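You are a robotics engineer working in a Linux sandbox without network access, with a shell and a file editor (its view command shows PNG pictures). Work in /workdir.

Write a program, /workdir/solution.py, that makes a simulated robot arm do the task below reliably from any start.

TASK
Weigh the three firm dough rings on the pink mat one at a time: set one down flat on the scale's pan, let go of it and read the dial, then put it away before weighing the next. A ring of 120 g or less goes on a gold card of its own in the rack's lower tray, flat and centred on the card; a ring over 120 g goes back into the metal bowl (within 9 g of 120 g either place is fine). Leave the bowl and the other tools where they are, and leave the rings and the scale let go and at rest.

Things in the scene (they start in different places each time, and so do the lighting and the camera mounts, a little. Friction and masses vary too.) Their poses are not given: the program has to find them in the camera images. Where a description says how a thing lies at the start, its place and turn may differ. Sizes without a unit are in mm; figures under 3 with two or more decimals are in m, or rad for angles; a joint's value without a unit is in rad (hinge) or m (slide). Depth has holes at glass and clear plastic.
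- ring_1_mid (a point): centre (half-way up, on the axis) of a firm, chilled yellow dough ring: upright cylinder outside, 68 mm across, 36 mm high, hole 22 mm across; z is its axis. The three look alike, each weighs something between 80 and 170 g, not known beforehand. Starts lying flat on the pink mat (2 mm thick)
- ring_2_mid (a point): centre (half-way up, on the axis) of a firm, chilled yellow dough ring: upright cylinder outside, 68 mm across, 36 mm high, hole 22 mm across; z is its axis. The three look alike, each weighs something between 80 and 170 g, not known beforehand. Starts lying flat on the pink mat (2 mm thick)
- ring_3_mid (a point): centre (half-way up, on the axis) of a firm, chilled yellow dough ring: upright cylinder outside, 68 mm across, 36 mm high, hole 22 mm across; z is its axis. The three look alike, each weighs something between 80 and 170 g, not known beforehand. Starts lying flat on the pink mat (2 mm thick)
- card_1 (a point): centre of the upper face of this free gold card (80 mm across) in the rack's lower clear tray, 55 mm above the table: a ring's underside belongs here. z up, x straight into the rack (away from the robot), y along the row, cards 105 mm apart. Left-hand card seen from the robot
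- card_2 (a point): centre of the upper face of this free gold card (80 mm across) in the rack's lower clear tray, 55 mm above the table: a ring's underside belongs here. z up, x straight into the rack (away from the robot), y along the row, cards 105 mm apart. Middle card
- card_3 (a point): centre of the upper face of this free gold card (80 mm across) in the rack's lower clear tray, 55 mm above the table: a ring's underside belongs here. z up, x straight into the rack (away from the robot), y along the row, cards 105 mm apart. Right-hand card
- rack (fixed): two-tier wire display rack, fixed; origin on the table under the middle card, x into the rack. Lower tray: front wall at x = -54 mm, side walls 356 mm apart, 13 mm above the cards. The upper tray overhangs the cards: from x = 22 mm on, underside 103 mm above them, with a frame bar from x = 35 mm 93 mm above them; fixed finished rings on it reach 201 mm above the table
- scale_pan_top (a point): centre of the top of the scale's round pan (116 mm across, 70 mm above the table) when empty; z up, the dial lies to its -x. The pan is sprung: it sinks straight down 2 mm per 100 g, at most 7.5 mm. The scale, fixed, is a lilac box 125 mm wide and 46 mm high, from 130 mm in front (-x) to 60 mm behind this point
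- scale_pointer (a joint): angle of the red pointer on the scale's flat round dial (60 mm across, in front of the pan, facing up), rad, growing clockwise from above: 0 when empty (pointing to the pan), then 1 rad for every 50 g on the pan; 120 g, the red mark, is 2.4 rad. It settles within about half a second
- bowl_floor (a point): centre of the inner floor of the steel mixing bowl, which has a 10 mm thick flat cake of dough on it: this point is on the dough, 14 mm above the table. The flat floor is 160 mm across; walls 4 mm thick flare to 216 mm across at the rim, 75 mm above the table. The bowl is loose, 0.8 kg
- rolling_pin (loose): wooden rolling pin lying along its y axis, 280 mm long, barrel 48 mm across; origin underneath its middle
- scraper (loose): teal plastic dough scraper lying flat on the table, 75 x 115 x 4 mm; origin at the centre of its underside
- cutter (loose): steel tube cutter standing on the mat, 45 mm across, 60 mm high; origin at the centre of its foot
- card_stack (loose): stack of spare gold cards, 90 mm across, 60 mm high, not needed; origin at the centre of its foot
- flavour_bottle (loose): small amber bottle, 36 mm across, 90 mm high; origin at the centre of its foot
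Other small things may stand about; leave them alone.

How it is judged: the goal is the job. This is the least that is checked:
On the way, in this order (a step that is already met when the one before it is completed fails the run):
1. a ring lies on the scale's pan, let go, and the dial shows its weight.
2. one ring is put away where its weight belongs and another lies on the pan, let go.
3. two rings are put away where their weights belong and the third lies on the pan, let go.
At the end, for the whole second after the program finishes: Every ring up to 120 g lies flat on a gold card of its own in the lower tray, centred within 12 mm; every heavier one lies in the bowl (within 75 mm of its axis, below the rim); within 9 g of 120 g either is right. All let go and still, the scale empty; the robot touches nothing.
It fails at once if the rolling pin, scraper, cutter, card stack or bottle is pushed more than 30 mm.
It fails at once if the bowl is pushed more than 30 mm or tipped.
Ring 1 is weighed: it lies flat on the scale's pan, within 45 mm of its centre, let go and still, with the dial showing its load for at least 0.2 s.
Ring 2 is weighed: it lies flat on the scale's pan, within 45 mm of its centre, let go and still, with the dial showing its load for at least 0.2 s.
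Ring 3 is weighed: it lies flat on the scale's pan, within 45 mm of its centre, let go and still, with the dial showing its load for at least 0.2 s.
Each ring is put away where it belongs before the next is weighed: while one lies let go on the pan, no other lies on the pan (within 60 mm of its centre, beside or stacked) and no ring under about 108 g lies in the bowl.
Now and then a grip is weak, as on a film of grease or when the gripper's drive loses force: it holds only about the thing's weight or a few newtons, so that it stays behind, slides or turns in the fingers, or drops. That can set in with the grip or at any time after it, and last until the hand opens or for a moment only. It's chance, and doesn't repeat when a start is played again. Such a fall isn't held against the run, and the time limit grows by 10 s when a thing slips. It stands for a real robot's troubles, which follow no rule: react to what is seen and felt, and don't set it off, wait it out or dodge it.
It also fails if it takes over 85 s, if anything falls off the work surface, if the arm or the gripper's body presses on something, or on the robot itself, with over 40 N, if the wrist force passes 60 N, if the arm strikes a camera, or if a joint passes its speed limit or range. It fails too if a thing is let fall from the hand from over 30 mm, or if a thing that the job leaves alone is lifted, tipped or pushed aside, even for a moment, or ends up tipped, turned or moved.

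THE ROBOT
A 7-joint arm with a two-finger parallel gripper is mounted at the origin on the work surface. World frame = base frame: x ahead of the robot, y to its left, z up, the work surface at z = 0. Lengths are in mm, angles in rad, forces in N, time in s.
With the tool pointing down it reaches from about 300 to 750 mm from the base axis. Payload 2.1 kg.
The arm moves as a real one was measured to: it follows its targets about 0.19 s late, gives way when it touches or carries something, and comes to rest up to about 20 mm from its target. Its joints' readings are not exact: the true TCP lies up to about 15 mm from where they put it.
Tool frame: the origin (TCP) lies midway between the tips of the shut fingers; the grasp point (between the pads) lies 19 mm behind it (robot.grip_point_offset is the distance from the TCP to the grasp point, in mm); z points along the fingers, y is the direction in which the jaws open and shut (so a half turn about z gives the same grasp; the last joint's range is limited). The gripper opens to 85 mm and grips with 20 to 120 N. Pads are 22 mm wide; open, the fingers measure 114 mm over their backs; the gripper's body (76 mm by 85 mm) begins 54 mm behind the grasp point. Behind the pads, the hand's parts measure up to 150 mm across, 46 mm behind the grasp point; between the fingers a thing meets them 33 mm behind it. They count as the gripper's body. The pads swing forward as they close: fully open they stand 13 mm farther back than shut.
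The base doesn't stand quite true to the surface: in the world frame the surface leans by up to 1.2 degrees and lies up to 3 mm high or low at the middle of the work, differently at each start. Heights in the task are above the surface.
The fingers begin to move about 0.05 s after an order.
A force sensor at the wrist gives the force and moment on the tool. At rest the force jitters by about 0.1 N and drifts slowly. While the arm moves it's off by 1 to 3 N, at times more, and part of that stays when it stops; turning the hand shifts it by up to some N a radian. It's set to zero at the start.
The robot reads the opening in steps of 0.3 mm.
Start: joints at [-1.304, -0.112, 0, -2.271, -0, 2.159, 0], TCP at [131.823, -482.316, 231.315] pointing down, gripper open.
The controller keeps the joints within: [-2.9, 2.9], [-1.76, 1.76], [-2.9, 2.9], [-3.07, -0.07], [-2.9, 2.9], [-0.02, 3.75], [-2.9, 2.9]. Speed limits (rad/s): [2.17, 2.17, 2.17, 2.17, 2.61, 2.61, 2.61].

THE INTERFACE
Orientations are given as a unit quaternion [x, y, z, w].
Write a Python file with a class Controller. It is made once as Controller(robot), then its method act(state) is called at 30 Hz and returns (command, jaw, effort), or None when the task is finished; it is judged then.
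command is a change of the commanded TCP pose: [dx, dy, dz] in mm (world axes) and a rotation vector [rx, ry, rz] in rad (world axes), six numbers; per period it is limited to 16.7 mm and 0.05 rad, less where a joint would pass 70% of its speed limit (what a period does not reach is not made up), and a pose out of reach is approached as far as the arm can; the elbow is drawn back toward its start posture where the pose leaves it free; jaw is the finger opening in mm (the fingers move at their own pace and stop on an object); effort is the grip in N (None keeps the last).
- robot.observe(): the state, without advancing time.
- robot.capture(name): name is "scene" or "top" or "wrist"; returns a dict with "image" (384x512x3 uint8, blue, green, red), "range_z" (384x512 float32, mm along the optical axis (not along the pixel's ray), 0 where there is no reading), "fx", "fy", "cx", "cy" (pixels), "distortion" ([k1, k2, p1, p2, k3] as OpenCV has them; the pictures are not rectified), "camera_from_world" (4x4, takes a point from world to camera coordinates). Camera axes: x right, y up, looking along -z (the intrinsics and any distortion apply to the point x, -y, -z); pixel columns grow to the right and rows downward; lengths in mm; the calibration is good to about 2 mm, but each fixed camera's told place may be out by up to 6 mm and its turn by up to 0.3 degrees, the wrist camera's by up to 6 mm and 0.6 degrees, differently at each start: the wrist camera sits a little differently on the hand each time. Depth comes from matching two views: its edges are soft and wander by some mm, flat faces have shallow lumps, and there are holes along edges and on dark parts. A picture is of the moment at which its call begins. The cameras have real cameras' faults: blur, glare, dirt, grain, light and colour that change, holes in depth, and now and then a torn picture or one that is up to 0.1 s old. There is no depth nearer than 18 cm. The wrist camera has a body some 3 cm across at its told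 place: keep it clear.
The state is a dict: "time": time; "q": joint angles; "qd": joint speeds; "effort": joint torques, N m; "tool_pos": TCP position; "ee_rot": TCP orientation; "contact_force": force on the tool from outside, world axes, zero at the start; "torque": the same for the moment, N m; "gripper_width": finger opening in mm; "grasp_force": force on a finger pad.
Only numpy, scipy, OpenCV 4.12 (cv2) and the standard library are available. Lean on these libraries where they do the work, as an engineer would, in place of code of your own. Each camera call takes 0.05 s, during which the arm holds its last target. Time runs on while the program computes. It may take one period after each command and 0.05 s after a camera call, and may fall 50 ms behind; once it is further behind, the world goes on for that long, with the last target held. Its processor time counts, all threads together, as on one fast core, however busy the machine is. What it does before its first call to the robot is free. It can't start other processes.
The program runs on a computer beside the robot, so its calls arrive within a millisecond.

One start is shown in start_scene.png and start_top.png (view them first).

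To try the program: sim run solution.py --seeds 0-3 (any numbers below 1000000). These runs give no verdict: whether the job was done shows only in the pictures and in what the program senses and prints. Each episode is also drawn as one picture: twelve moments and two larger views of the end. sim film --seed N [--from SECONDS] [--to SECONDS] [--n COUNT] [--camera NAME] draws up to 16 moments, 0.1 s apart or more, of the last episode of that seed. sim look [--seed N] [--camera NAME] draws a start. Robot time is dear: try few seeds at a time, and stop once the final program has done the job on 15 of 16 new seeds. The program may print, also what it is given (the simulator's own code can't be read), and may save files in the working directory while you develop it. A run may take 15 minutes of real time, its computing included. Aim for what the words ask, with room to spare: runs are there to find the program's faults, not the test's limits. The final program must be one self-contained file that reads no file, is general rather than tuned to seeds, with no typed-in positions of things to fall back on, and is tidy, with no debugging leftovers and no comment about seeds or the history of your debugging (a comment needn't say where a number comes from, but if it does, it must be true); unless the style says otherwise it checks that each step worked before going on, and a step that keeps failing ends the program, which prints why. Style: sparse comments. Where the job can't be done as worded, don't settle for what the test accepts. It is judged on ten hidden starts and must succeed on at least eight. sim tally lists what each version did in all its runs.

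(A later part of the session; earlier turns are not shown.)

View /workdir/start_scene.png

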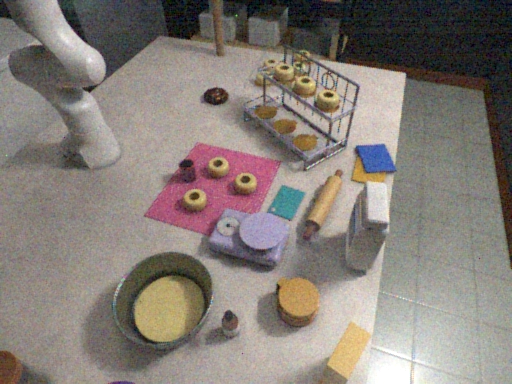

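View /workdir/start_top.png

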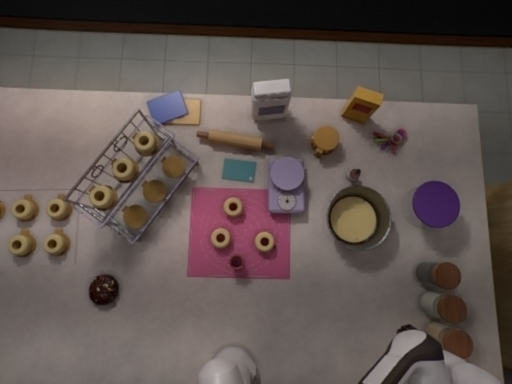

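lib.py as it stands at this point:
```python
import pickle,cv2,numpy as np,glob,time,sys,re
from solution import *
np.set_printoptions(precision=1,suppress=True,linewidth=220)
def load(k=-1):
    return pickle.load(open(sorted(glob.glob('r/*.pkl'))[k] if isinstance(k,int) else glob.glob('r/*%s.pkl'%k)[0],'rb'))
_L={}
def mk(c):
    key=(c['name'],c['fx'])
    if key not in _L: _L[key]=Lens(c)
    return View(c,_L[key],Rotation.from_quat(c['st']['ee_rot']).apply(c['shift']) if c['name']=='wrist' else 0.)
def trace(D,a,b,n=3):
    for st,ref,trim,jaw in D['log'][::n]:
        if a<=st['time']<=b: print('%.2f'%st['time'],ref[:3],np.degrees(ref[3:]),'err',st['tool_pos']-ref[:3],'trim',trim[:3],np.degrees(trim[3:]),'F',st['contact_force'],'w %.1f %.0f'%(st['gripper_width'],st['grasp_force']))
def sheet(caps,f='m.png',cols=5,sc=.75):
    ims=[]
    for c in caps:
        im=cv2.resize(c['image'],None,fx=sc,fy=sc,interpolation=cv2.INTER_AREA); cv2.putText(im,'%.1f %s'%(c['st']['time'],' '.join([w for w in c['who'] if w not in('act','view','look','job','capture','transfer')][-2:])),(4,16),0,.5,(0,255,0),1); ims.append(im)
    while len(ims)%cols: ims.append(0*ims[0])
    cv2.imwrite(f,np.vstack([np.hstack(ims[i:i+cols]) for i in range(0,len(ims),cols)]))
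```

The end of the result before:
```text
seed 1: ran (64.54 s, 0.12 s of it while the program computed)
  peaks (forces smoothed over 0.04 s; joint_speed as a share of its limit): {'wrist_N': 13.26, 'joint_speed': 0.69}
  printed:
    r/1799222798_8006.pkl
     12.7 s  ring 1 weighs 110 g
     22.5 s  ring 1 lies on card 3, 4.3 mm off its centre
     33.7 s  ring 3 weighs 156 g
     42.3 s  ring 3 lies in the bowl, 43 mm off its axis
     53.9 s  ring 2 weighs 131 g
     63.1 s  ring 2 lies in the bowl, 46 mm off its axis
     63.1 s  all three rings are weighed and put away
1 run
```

```bash
cd /workdir; python3 -c "
from lib import *
D=load(); trace(D,8.5,23,4); sheet(D['caps'][5:35])"; ls -t pics | head -1
```

View /workdir/m.png

View /workdir/pics/film_18_1.png

```text
8.62 [ 660.  -180.   116.8] [-13.9   0. ] err [ 0.4  1.1 -2. ] trim [6.9 5.7 4.4] [0.8 0.2 0.3] F [ 0.5  1.5 -1.5] w 66.6 67
8.75 [ 660.  -180.   116.8] [-13.9   0. ] err [1.2 1.2 0.3] trim [6.6 5.4 4.5] [0.9 0.3 0.4] F [ 0.6  0.9 -1. ] w 66.6 67
8.93 [ 665.  -182.6  114.1] [-12.9   0. ] err [-3.5  4.1  3.9] trim [6.2 5.  4.2] [1.  0.3 0.4] F [ 0.1  1.1 -1.1] w 66.6 67
9.07 [ 676.5 -188.7  106.8] [-10.6   0. ] err [-14.3  10.1  10.6] trim [5.9 4.6 4. ] [1.  0.3 0.4] F [-0.2  1.3 -1. ] w 66.6 67
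9.20 [ 677.7 -189.4   93.3] [-10.4   0. ] err [-9.9  8.3 21.5] trim [5.7 4.1 3.8] [1.  0.3 0.3] F [0.8 1.6 0.4] w 66.6 67
9.33 [ 677.7 -189.4   89.3] [-10.4   0. ] err [-4.7  4.4 16.4] trim [6.  3.5 3.8] [1.1 0.3 0.4] F [ 0.6  0.6 -0.2] w 66.6 67
9.47 [ 677.7 -189.4   89.3] [-10.4   0. ] err [-4.8  2.6  3.6] trim [6.8 2.9 3.8] [1.1 0.2 0.4] F [-0.1  1.5 -2. ] w 66.6 67
9.60 [ 677.7 -189.4   89.3] [-10.4   0. ] err [-3.9  1.7 -2.2] trim [8.1 2.3 4. ] [1.1 0.  0.4] F [ 0.2  1.4 -1.4] w 66.6 67
9.73 [ 677.7 -189.4   89.3] [-10.4   0. ] err [-1.6  1.2 -1.6] trim [8.8 1.9 4.6] [ 1.1 -0.2  0.4] F [ 0.7  1.  -1.1] w 66.6 67
9.87 [ 677.7 -189.4   89.3] [-10.4   0. ] err [0.4 0.7 0.5] trim [8.9 1.7 4.7] [ 1.1 -0.3  0.4] F [ 0.6  1.  -0.7] w 66.6 67
10.00 [ 677.7 -189.4   87.4] [-10.4   0. ] err [1.1 0.4 3.1] trim [8.8 1.6 4.5] [ 1.1 -0.4  0.4] F [ 0.4  1.1 -1.1] w 66.6 67
10.13 [ 677.7 -189.4   83.7] [-10.4   0. ] err [1.  0.3 6.8] trim [8.8 1.6 4.5] [ 1.1 -0.4  0.4] F [ 0.3  1.  -0.9] w 66.6 67
10.27 [ 677.7 -189.4   79.9] [-10.4   0. ] err [0.6 0.3 9. ] trim [8.8 1.6 4.5] [ 1.1 -0.4  0.4] F [ 0.7  0.7 -0.4] w 66.6 67
10.40 [ 677.7 -189.4   76.2] [-10.4   0. ] err [0.4 0.5 9.4] trim [8.8 1.6 4.5] [ 1.1 -0.4  0.4] F [ 0.6  1.1 -1. ] w 66.6 67
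10.53 [ 677.7 -189.4   72.5] [-10.4   0. ] err [0.5 0.5 9.1] trim [8.8 1.6 4.5] [ 1.1 -0.4  0.4] F [ 0.3  0.9 -0.3] w 66.6 67
10.67 [ 677.7 -189.4   68.7] [-10.4   0. ] err [ 0.8  0.4 10.1] trim [8.8 1.6 4.5] [ 1.1 -0.4  0.4] F [-0.1  1.2  1. ] w 66.9 67
10.80 [ 677.7 -189.4   74. ] [-10.4   0. ] err [1.2 0.3 3.4] trim [8.8 1.6 4.5] [ 1.1 -0.4  0.4] F [-0.3  1.6  1.7] w 66.9 67
10.93 [ 677.7 -189.4   74. ] [-10.4   0. ] err [1.2 0.4 2.9] trim [8.8 1.6 4.5] [ 1.1 -0.4  0.4] F [0.5 1.1 0.3] w 81.2 0
11.07 [ 677.7 -189.4   85.3] [-10.4   0. ] err [ 1.2  0.5 -8.4] trim [8.4 1.4 3.8] [ 1.  -0.5  0.4] F [0.4 1.1 0.1] w 85.0 0
11.20 [ 677.7 -189.4  109. ] [-10.4   0. ] err [  2.4   0.1 -30.9] trim [8.  1.4 3.5] [ 1.  -0.6  0.4] F [ 0.   1.4 -0.3] w 85.0 0
11.33 [ 672.4 -188.4  131.8] [-10.4   0. ] err [ 12.7  -2.3 -44.2] trim [6.7 1.5 3.5] [ 1.  -0.5  0.4] F [ 0.4  2.4 -1. ] w 85.0 0
11.47 [ 659.9 -186.1  151.6] [-10.4   0. ] err [ 26.9  -5.5 -43.6] trim [5.2 1.9 3.4] [ 1.  -0.5  0.4] F [ 1.3  0.7 -1.7] w 85.0 0
11.60 [ 651.7 -184.6  164.4] [-10.4   0. ] err [ 32.1  -7.  -30.9] trim [3.5 2.4 2.9] [ 1.  -0.3  0.4] F [-0.4  1.1  0.1] w 85.0 0
11.73 [ 651.4 -184.6  164.8] [-10.4   0. ] err [23.7 -5.8 -9.5] trim [0.6 3.2 1.6] [ 1.1 -0.2  0.4] F [0.6 0.2 1.3] w 85.0 0
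11.87 [ 651.4 -184.6  164.8] [-10.4   0. ] err [15.1 -3.9  1. ] trim [-2.8  4.1  0. ] [1.1 0.  0.4] F [-0.2  1.1  1.9] w 85.0 0
12.00 [ 651.4 -184.6  164.8] [-10.4   0. ] err [ 7.8 -1.8 -0.1] trim [-5.6  4.8 -0.5] [1.1 0.1 0.4] F [ 1.1  0.3 -0.1] w 85.0 0
12.13 [ 651.4 -184.6  164.8] [-10.4   0. ] err [ 2.1 -0.1 -4.8] trim [-6.8  5.   0.4] [1.1 0.1 0.4] F [ 0.5  1.3 -0.6] w 85.0 0
12.27 [ 651.4 -184.6  164.8] [-10.4   0. ] err [-0.9  0.7 -7.1] trim [-6.8  4.9  2.3] [1.1 0.  0.4] F [ 0.4  1.4 -0.5] w 85.0 0
12.45 [ 651.4 -184.6  164.8] [-10.4   0. ] err [-1.8  1.  -5. ] trim [-6.3  4.6  4.1] [ 1.  -0.1  0.4] F [0.5 1.  0.3] w 85.0 0
12.58 [ 651.4 -184.6  164.8] [-10.4   0. ] err [-1.6  0.9 -2.6] trim [-5.8  4.3  5.1] [ 1.  -0.2  0.4] F [0.6 1.4 0.1] w 85.0 0
12.72 [ 651.4 -184.6  164.8] [-10.4   0. ] err [-1.2  0.8 -1. ] trim [-5.4  4.1  5.5] [ 1.  -0.2  0.4] F [0.1 0.9 0.6] w 85.0 0
12.95 [ 651.7 -184.6  163.9] [-10.5   0.6] err [-1.3  0.8  0.7] trim [-5.1  3.9  5.6] [ 0.9 -0.2  0.3] F [0.3 1.2 0.2] w 85.0 0
13.08 [ 653.6 -184.9  157.2] [-11.2   4.8] err [-3.2  1.   7.4] trim [-4.8  3.7  5.7] [ 0.9 -0.3  0.3] F [0.2 1.5 0.1] w 85.0 0
13.22 [ 656.9 -185.3  145.6] [-12.5  12.1] err [-0.6  0.5 16.4] trim [-4.9  3.6  5.7] [ 0.9 -0.2  0.3] F [2.1 0.6 1.7] w 85.0 0
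13.35 [ 660.5 -185.8  132.7] [-13.9  20.2] err [ 5.5 -1.  20.8] trim [-5.2  3.7  5.6] [ 0.9 -0.2  0.3] F [1.8 0.5 0.2] w 85.0 0
13.48 [ 663.5 -186.2  122.3] [-15.1  26.8] err [ 8.5 -2.  17.9] trim [-5.4  3.7  5.6] [ 0.9 -0.2  0.3] F [-0.5  0.1  0.7] w 85.0 0
13.62 [ 664.9 -186.4  117.3] [-15.6  29.9] err [ 6.9 -3.1  8.6] trim [-5.5  3.8  5.5] [ 0.9 -0.2  0.3] F [-0.4  0.4  0.2] w 85.0 0
13.75 [ 665.  -186.4  117.1] [-15.7  30. ] err [ 1.4 -2.  -3.3] trim [-5.6  3.8  5.6] [ 0.9 -0.3  0.3] F [ 0.2  0.8 -0.1] w 85.0 0
13.88 [ 665.  -186.4  117.1] [-15.7  30. ] err [-3.5 -0.4 -8.7] trim [-5.4  3.9  6.2] [ 0.9 -0.4  0.2] F [-0.1  0.9 -0.4] w 85.0 0
14.02 [ 665.  -186.4  117.1] [-15.7  30. ] err [-4.  -0.4 -6.5] trim [-4.3  4.   8. ] [ 0.8 -0.7 -0.1] F [-0.   0.7 -0.3] w 85.0 0
14.15 [ 665.  -186.4  117.1] [-15.7  30. ] err [-3.  -0.7 -1.9] trim [-3.3  4.1  9.1] [ 0.7 -1.  -0.3] F [0.6 1.1 0.7] w 85.0 0
14.28 [ 665.  -186.4  117.1] [-15.7  30. ] err [-2.1 -0.9  1.3] trim [-2.6  4.4  9. ] [ 0.6 -1.2 -0.5] F [-0.2  1.   0.8] w 85.0 0
14.42 [ 665.  -186.4  117.1] [-15.7  30. ] err [-1.4  0.1  2.2] trim [-2.1  4.5  8.4] [ 0.5 -1.3 -0.7] F [-0.3  1.   0.1] w 85.0 0
14.55 [ 665.  -186.4  117.1] [-15.7  30. ] err [-1.1  1.7  2.1] trim [-1.8  4.2  7.8] [ 0.3 -1.4 -0.8] F [-0.2  1.3  0.2] w 85.0 0
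14.68 [ 665.  -186.4  117.1] [-15.7  30. ] err [-1.1  2.3  1.9] trim [-1.4  3.6  7.2] [ 0.2 -1.5 -0.8] F [-0.1  1.1  0.3] w 85.0 0
14.82 [ 665.  -186.4  117.1] [-15.7  30. ] err [-1.3  2.1  1.8] trim [-1.1  2.9  6.7] [ 0.  -1.5 -0.9] F [-0.1  1.   0.2] w 85.0 0
14.95 [ 666.6 -186.9  114.2] [-15.7  30. ] err [-3.   1.9  4.8] trim [-0.7  2.4  6.1] [-0.1 -1.5 -0.9] F [-0.2  1.   0.2] w 85.0 0
15.08 [ 672.7 -188.6  103.2] [-15.7  30. ] err [-9.3  3.1 15.8] trim [-0.3  2.1  5.7] [-0.2 -1.5 -0.9] F [-0.1  1.   0.6] w 85.0 0
15.22 [ 680.2 -190.7   89.8] [-15.7  30. ] err [-16.9   5.   26.2] trim [0.2 1.8 5.4] [-0.3 -1.5 -0.8] F [-0.5  1.   0.5] w 85.0 0
15.35 [ 684.8 -192.    81.5] [-15.7  30. ] err [-20.6   5.9  24.4] trim [1.5 1.4 5.6] [-0.4 -1.6 -0.8] F [0.1 0.6 0.7] w 85.0 0
15.48 [ 685.2 -192.1   80.7] [-15.7  30. ] err [-16.6   4.8  12.3] trim [3.5 0.8 6. ] [-0.4 -1.6 -0.8] F [-0.2  0.5  0.5] w 85.0 0
15.62 [ 685.2 -192.1   80.7] [-15.7  30. ] err [-11.4   3.2   3.8] trim [6.1 0.1 6.1] [-0.5 -1.7 -0.7] F [-0.3  1.  -0.3] w 85.0 0
15.75 [ 685.2 -192.1   80.7] [-15.7  30. ] err [-6.8  1.8  2.1] trim [ 8.5 -0.6  5.7] [-0.5 -1.7 -0.7] F [-0.1  1.7 -0.7] w 85.0 0
15.88 [ 685.2 -192.1   80.7] [-15.7  30. ] err [-2.9  0.7  3.6] trim [ 9.7 -0.9  4.8] [-0.6 -1.7 -0.7] F [-0.3  1.   0.4] w 85.0 0
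16.02 [ 685.2 -192.1   80.7] [-15.7  30. ] err [-0.5  0.1  4.3] trim [10.1 -1.   3.6] [-0.6 -1.7 -0.7] F [-0.1  1.   0.5] w 85.0 0
16.15 [ 685.2 -192.1   80.7] [-15.7  30. ] err [ 0.6 -0.2  3.5] trim [10.1 -0.9  2.7] [-0.6 -1.6 -0.7] F [-0.2  1.1  0.5] w 85.0 0
16.28 [ 685.2 -192.1   80.7] [-15.7  30. ] err [ 0.8 -0.2  2. ] trim [10.1 -0.9  2.7] [-0.6 -1.6 -0.7] F [-0.2  2.1  1. ] w 75.0 0
16.42 [ 685.2 -192.1   80.7] [-15.7  30. ] err [ 1.3 -0.1  1.7] trim [10.1 -0.9  2.7] [-0.6 -1.6 -0.7] F [-0.4  1.3  0.5] w 66.0 66
16.55 [ 685.2 -192.1   91.8] [-15.7  30. ] err [ 1.4 -0.2 -9.2] trim [ 9.7 -0.9  2.2] [-0.6 -1.6 -0.7] F [-0.6  1.3  0.7] w 66.0 66
16.68 [ 685.2 -191.9  112.8] [-15.6  30. ] err [  2.6  -0.7 -29. ] trim [ 9.1 -0.8  1.9] [-0.5 -1.5 -0.7] F [-0.3  1.2 -0.3] w 66.0 66
16.82 [ 683.5 -183.3  121.7] [-13.9  30. ] err [  7.8 -10.5 -30.8] trim [ 8.  -0.6  2. ] [-0.5 -1.4 -0.7] F [-0.1  1.5 -2.3] w 66.0 66
16.95 [ 679.3 -162.2  124. ] [-9.8 30. ] err [ 14.6 -30.6 -19.2] trim [ 6.7 -0.9  2.5] [-0.5 -1.3 -0.7] F [-0.2 -0.1  0.8] w 66.0 66
17.08 [ 672.8 -129.9  127.6] [-3.5 30. ] err [ 23.1 -49.9 -11.6] trim [ 5.9 -1.2  2.8] [-0.4 -1.2 -0.7] F [ 0.  -0.4 -0.9] w 66.0 66
17.22 [664.7 -88.8 132.2] [ 4.6 30. ] err [ 28.6 -63.  -12.8] trim [ 5.5 -1.3  2.9] [-0.4 -1.2 -0.7] F [ 0.4  1.  -2.3] w 66.0 67
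17.35 [655.3 -41.5 137.4] [13.9 30. ] err [ 31.3 -72.7 -16.1] trim [ 5.2 -1.4  3. ] [-0.4 -1.2 -0.6] F [-0.3 -0.3 -2.9] w 66.0 67
17.48 [645.3   8.8 142.9] [23.8 30. ] err [ 32.3 -78.  -16.5] trim [ 5.1 -1.4  3.1] [-0.5 -1.2 -0.6] F [ 1.3  0.8 -1.9] w 66.0 67
17.62 [635.4  58.6 148.4] [33.5 30. ] err [ 31.2 -78.1 -13.6] trim [ 5.  -1.4  3.2] [-0.5 -1.2 -0.6] F [-1.2  1.7 -1.4] w 66.0 67
17.75 [626.2 104.5 153.5] [42.6 30. ] err [ 27.7 -73.3  -9.9] trim [ 4.9 -1.4  3.2] [-0.5 -1.2 -0.6] F [-1.8  2.3  0.6] w 66.0 67
17.88 [618.5 143.5 157.8] [50.2 30. ] err [ 22.5 -64.   -7.2] trim [ 4.8 -1.5  3.2] [-0.5 -1.2 -0.6] F [1.5 2.6 1. ] w 66.0 67
18.02 [612.6 172.9 161. ] [56. 30.] err [ 14.9 -51.6  -6.4] trim [ 4.7 -1.5  3.2] [-0.5 -1.2 -0.6] F [-0.5  2.7 -0.5] w 66.0 67
18.15 [609.1 190.8 163. ] [59.5 30. ] err [  6.3 -37.6  -5.6] trim [ 4.7 -1.5  3.2] [-0.5 -1.2 -0.6] F [-0.6  2.9 -0.9] w 66.0 67
18.28 [608.1 196.  163.6] [60.5 30. ] err [  0.8 -21.6  -3.2] trim [ 4.8 -1.5  3.2] [-0.4 -1.2 -0.6] F [-0.7  3.  -0.3] w 66.0 67
18.42 [608.1 196.  163.6] [60.5 30. ] err [-1.7 -9.1 -0.6] trim [ 5.  -1.3  3.3] [-0.4 -1.1 -0.5] F [-0.4  1.6 -0.4] w 66.0 67
18.55 [608.1 196.  163.6] [60.5 30. ] err [-2.1 -4.9  0.5] trim [ 5.5 -0.6  3.1] [-0.2 -1.  -0.3] F [-1.   1.8 -0.2] w 66.0 67
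18.73 [613.1 200.6 154.1] [60.5 30. ] err [ -6.2 -10.9   8.8] trim [6.  1.  3.2] [-0.  -0.9 -0.1] F [-0.8  0.8 -0.5] w 66.0 67
18.87 [625.7 212.2 130.6] [60.6 30. ] err [-17.1 -22.6  30. ] trim [6.  2.7 3.7] [ 0.1 -0.8 -0. ] F [-1.   0.6  0.9] w 66.0 67
19.00 [639.3 224.7 105.1] [60.7 30. ] err [-26.7 -28.3  45.7] trim [6.1 4.  4.3] [ 0.3 -0.8  0. ] F [-1.8  1.2 -0.4] w 66.0 67
19.13 [647.4 232.5  89.3] [60.7 30. ] err [-25.3 -23.1  43.2] trim [6.4 4.4 4.5] [ 0.4 -0.7 -0. ] F [-1.2 -0.4 -0.8] w 66.0 67
19.27 [651.  238.7  77.1] [60.7 30. ] err [-19.3 -15.2  32.2] trim [7.  4.3 4.6] [ 0.5 -0.8 -0.1] F [ 0.7  1.2 -1.5] w 66.0 67
19.40 [651.7 240.   74.5] [60.7 30. ] err [-13.   -6.9  14.9] trim [8.5 4.  4.9] [ 0.5 -0.8 -0.3] F [ 0.2  0.5 -1.6] w 66.0 67
19.53 [651.7 240.   74.5] [60.7 30. ] err [-7.8 -1.7  2.7] trim [10.4  3.9  5.1] [ 0.5 -0.9 -0.4] F [-0.5  1.  -1.8] w 66.0 67
19.67 [651.7 240.   74.5] [60.7 30. ] err [-3.5 -0.6 -0.1] trim [11.8  4.1  5.1] [ 0.4 -1.1 -0.6] F [-1.5  1.3 -0.9] w 66.0 67
19.80 [651.7 240.   74.5] [60.7 30. ] err [ 0.5 -1.4  1.4] trim [12.1  4.4  4.9] [ 0.4 -1.1 -0.7] F [ 0.   0.7 -0.5] w 66.0 67
19.93 [651.7 240.   74.5] [60.7 30. ] err [ 2.5 -1.5  1.8] trim [11.5  4.8  4.4] [ 0.3 -1.2 -0.8] F [-0.8  1.1 -0.6] w 66.0 67
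20.07 [651.7 240.   74.5] [60.7 30. ] err [ 2.7 -0.9  0.9] trim [10.7  5.2  4. ] [ 0.3 -1.2 -0.9] F [-1.2  1.1 -0.4] w 66.0 67
20.20 [651.7 240.   72.6] [60.7 30. ] err [2.4 0.  1.8] trim [10.3  5.3  4. ] [ 0.4 -1.2 -1. ] F [-0.8  1.8 -0.4] w 66.0 66
20.33 [651.7 240.   68.9] [60.7 30. ] err [2.2 0.9 4.7] trim [10.3  5.3  4. ] [ 0.4 -1.2 -1. ] F [-0.7  1.2 -0.7] w 66.0 66
20.47 [651.7 240.   65.1] [60.7 30. ] err [2.1 0.7 6.9] trim [10.3  5.3  4. ] [ 0.4 -1.2 -1. ] F [-0.5  1.3 -1. ] w 66.0 67
20.60 [651.7 240.   61.4] [60.7 30. ] err [2.  0.3 8.7] trim [10.3  5.3  4. ] [ 0.4 -1.2 -1. ] F [-0.9  1.1 -0.7] w 66.0 67
20.73 [651.7 240.   65.7] [60.7 30. ] err [2.5 0.5 3. ] trim [10.3  5.3  4. ] [ 0.4 -1.2 -1. ] F [-1.2  1.   2.6] w 66.0 67
20.87 [651.7 240.   65.7] [60.7 30. ] err [2.6 1.  2.6] trim [10.3  5.3  4. ] [ 0.4 -1.2 -1. ] F [-0.7  1.   0.4] w 76.2 0
21.00 [650.1 237.1  71.4] [60.7 30. ] err [ 4.1  4.  -3.5] trim [9.8 5.  3.5] [ 0.3 -1.2 -0.9] F [-0.7  1.4  0.5] w 85.0 0
21.13 [644.6 227.3  90.9] [60.7 30. ] err [  9.8  13.7 -22.9] trim [9.  4.7 3. ] [ 0.3 -1.2 -0.8] F [-0.7  1.5 -0.1] w 85.0 0
21.27 [638.6 216.5 112. ] [60.7 30. ] err [ 19.   21.7 -38.1] trim [7.8 4.3 2.6] [ 0.3 -1.2 -0.7] F [-0.3  2.5 -1.5] w 85.0 0
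21.40 [631.9 204.7 134.6] [60.7 30. ] err [ 28.1  25.9 -43.6] trim [5.4 4.1 2. ] [ 0.2 -1.1 -0.5] F [-1.3  0.8 -0.1] w 85.0 0
21.53 [624.6 191.6 159.3] [60.7 30. ] err [ 32.4  27.2 -44.6] trim [2.7 3.9 1.2] [ 0.1 -1.  -0.4] F [-1.7  2.1  0.6] w 85.0 0
21.67 [620.7 184.6 172.7] [60.7 30. ] err [ 29.1  20.4 -32. ] trim [-0.3  3.7  0.4] [-0.  -0.9 -0.3] F [0.1 1.5 1. ] w 85.0 0
21.80 [620.6 184.4 173. ] [60.7 30. ] err [ 19.9   7.5 -10.1] trim [-3.5  3.6 -0.5] [-0.2 -0.8 -0.2] F [-0.   1.2  2.3] w 85.0 0
21.93 [620.6 184.4 173. ] [60.7 30. ] err [10.7  2.4  0. ] trim [-6.7  3.5 -1.1] [-0.2 -0.6 -0.1] F [-0.1  1.4  1.1] w 85.0 0
22.07 [620.6 184.4 173. ] [60.7 30. ] err [ 2.3  2.9 -0.6] trim [-8.1  2.8 -1.3] [-0.3 -0.5 -0. ] F [0.1 1.2 0.6] w 85.0 0
22.20 [620.6 184.4 173. ] [60.7 30. ] err [-2.5  2.7 -4. ] trim [-7.8  1.9 -0.5] [-0.3 -0.4  0. ] F [-0.8  1.6  0.5] w 85.0 0
22.33 [620.6 184.4 173. ] [60.7 30. ] err [-3.8  1.1 -6.1] trim [-6.8  1.4  1.1] [-0.2 -0.4  0. ] F [-0.7  1.3  0.7] w 85.0 0
22.47 [620.6 184.4 173. ] [60.7 30. ] err [-4.1 -0.9 -6.5] trim [-5.6  1.5  3. ] [-0.2 -0.4  0.1] F [-0.6  1.2  0.6] w 85.0 0
22.65 [618.9 181.9 172.5] [60.1 29.7] err [-2.8  0.2 -4.7] trim [-4.3  2.   4.7] [-0.1 -0.5  0.1] F [-0.9  1.   0.6] w 85.0 0
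22.78 [611.4 171.2 170.1] [57.2 28.5] err [ 4.8 10.5 -0.8] trim [-3.3  2.4  5.8] [ 0.  -0.5  0.1] F [-0.7  1.9  0.6] w 85.0 0
22.92 [598.4 152.5 165.9] [52.3 26.5] err [18.  25.1  4.1] trim [-3.1  2.5  6.1] [ 0.  -0.5  0.1] F [0.6 1.9 0.7] w 85.0 0
film_18_1.png
```

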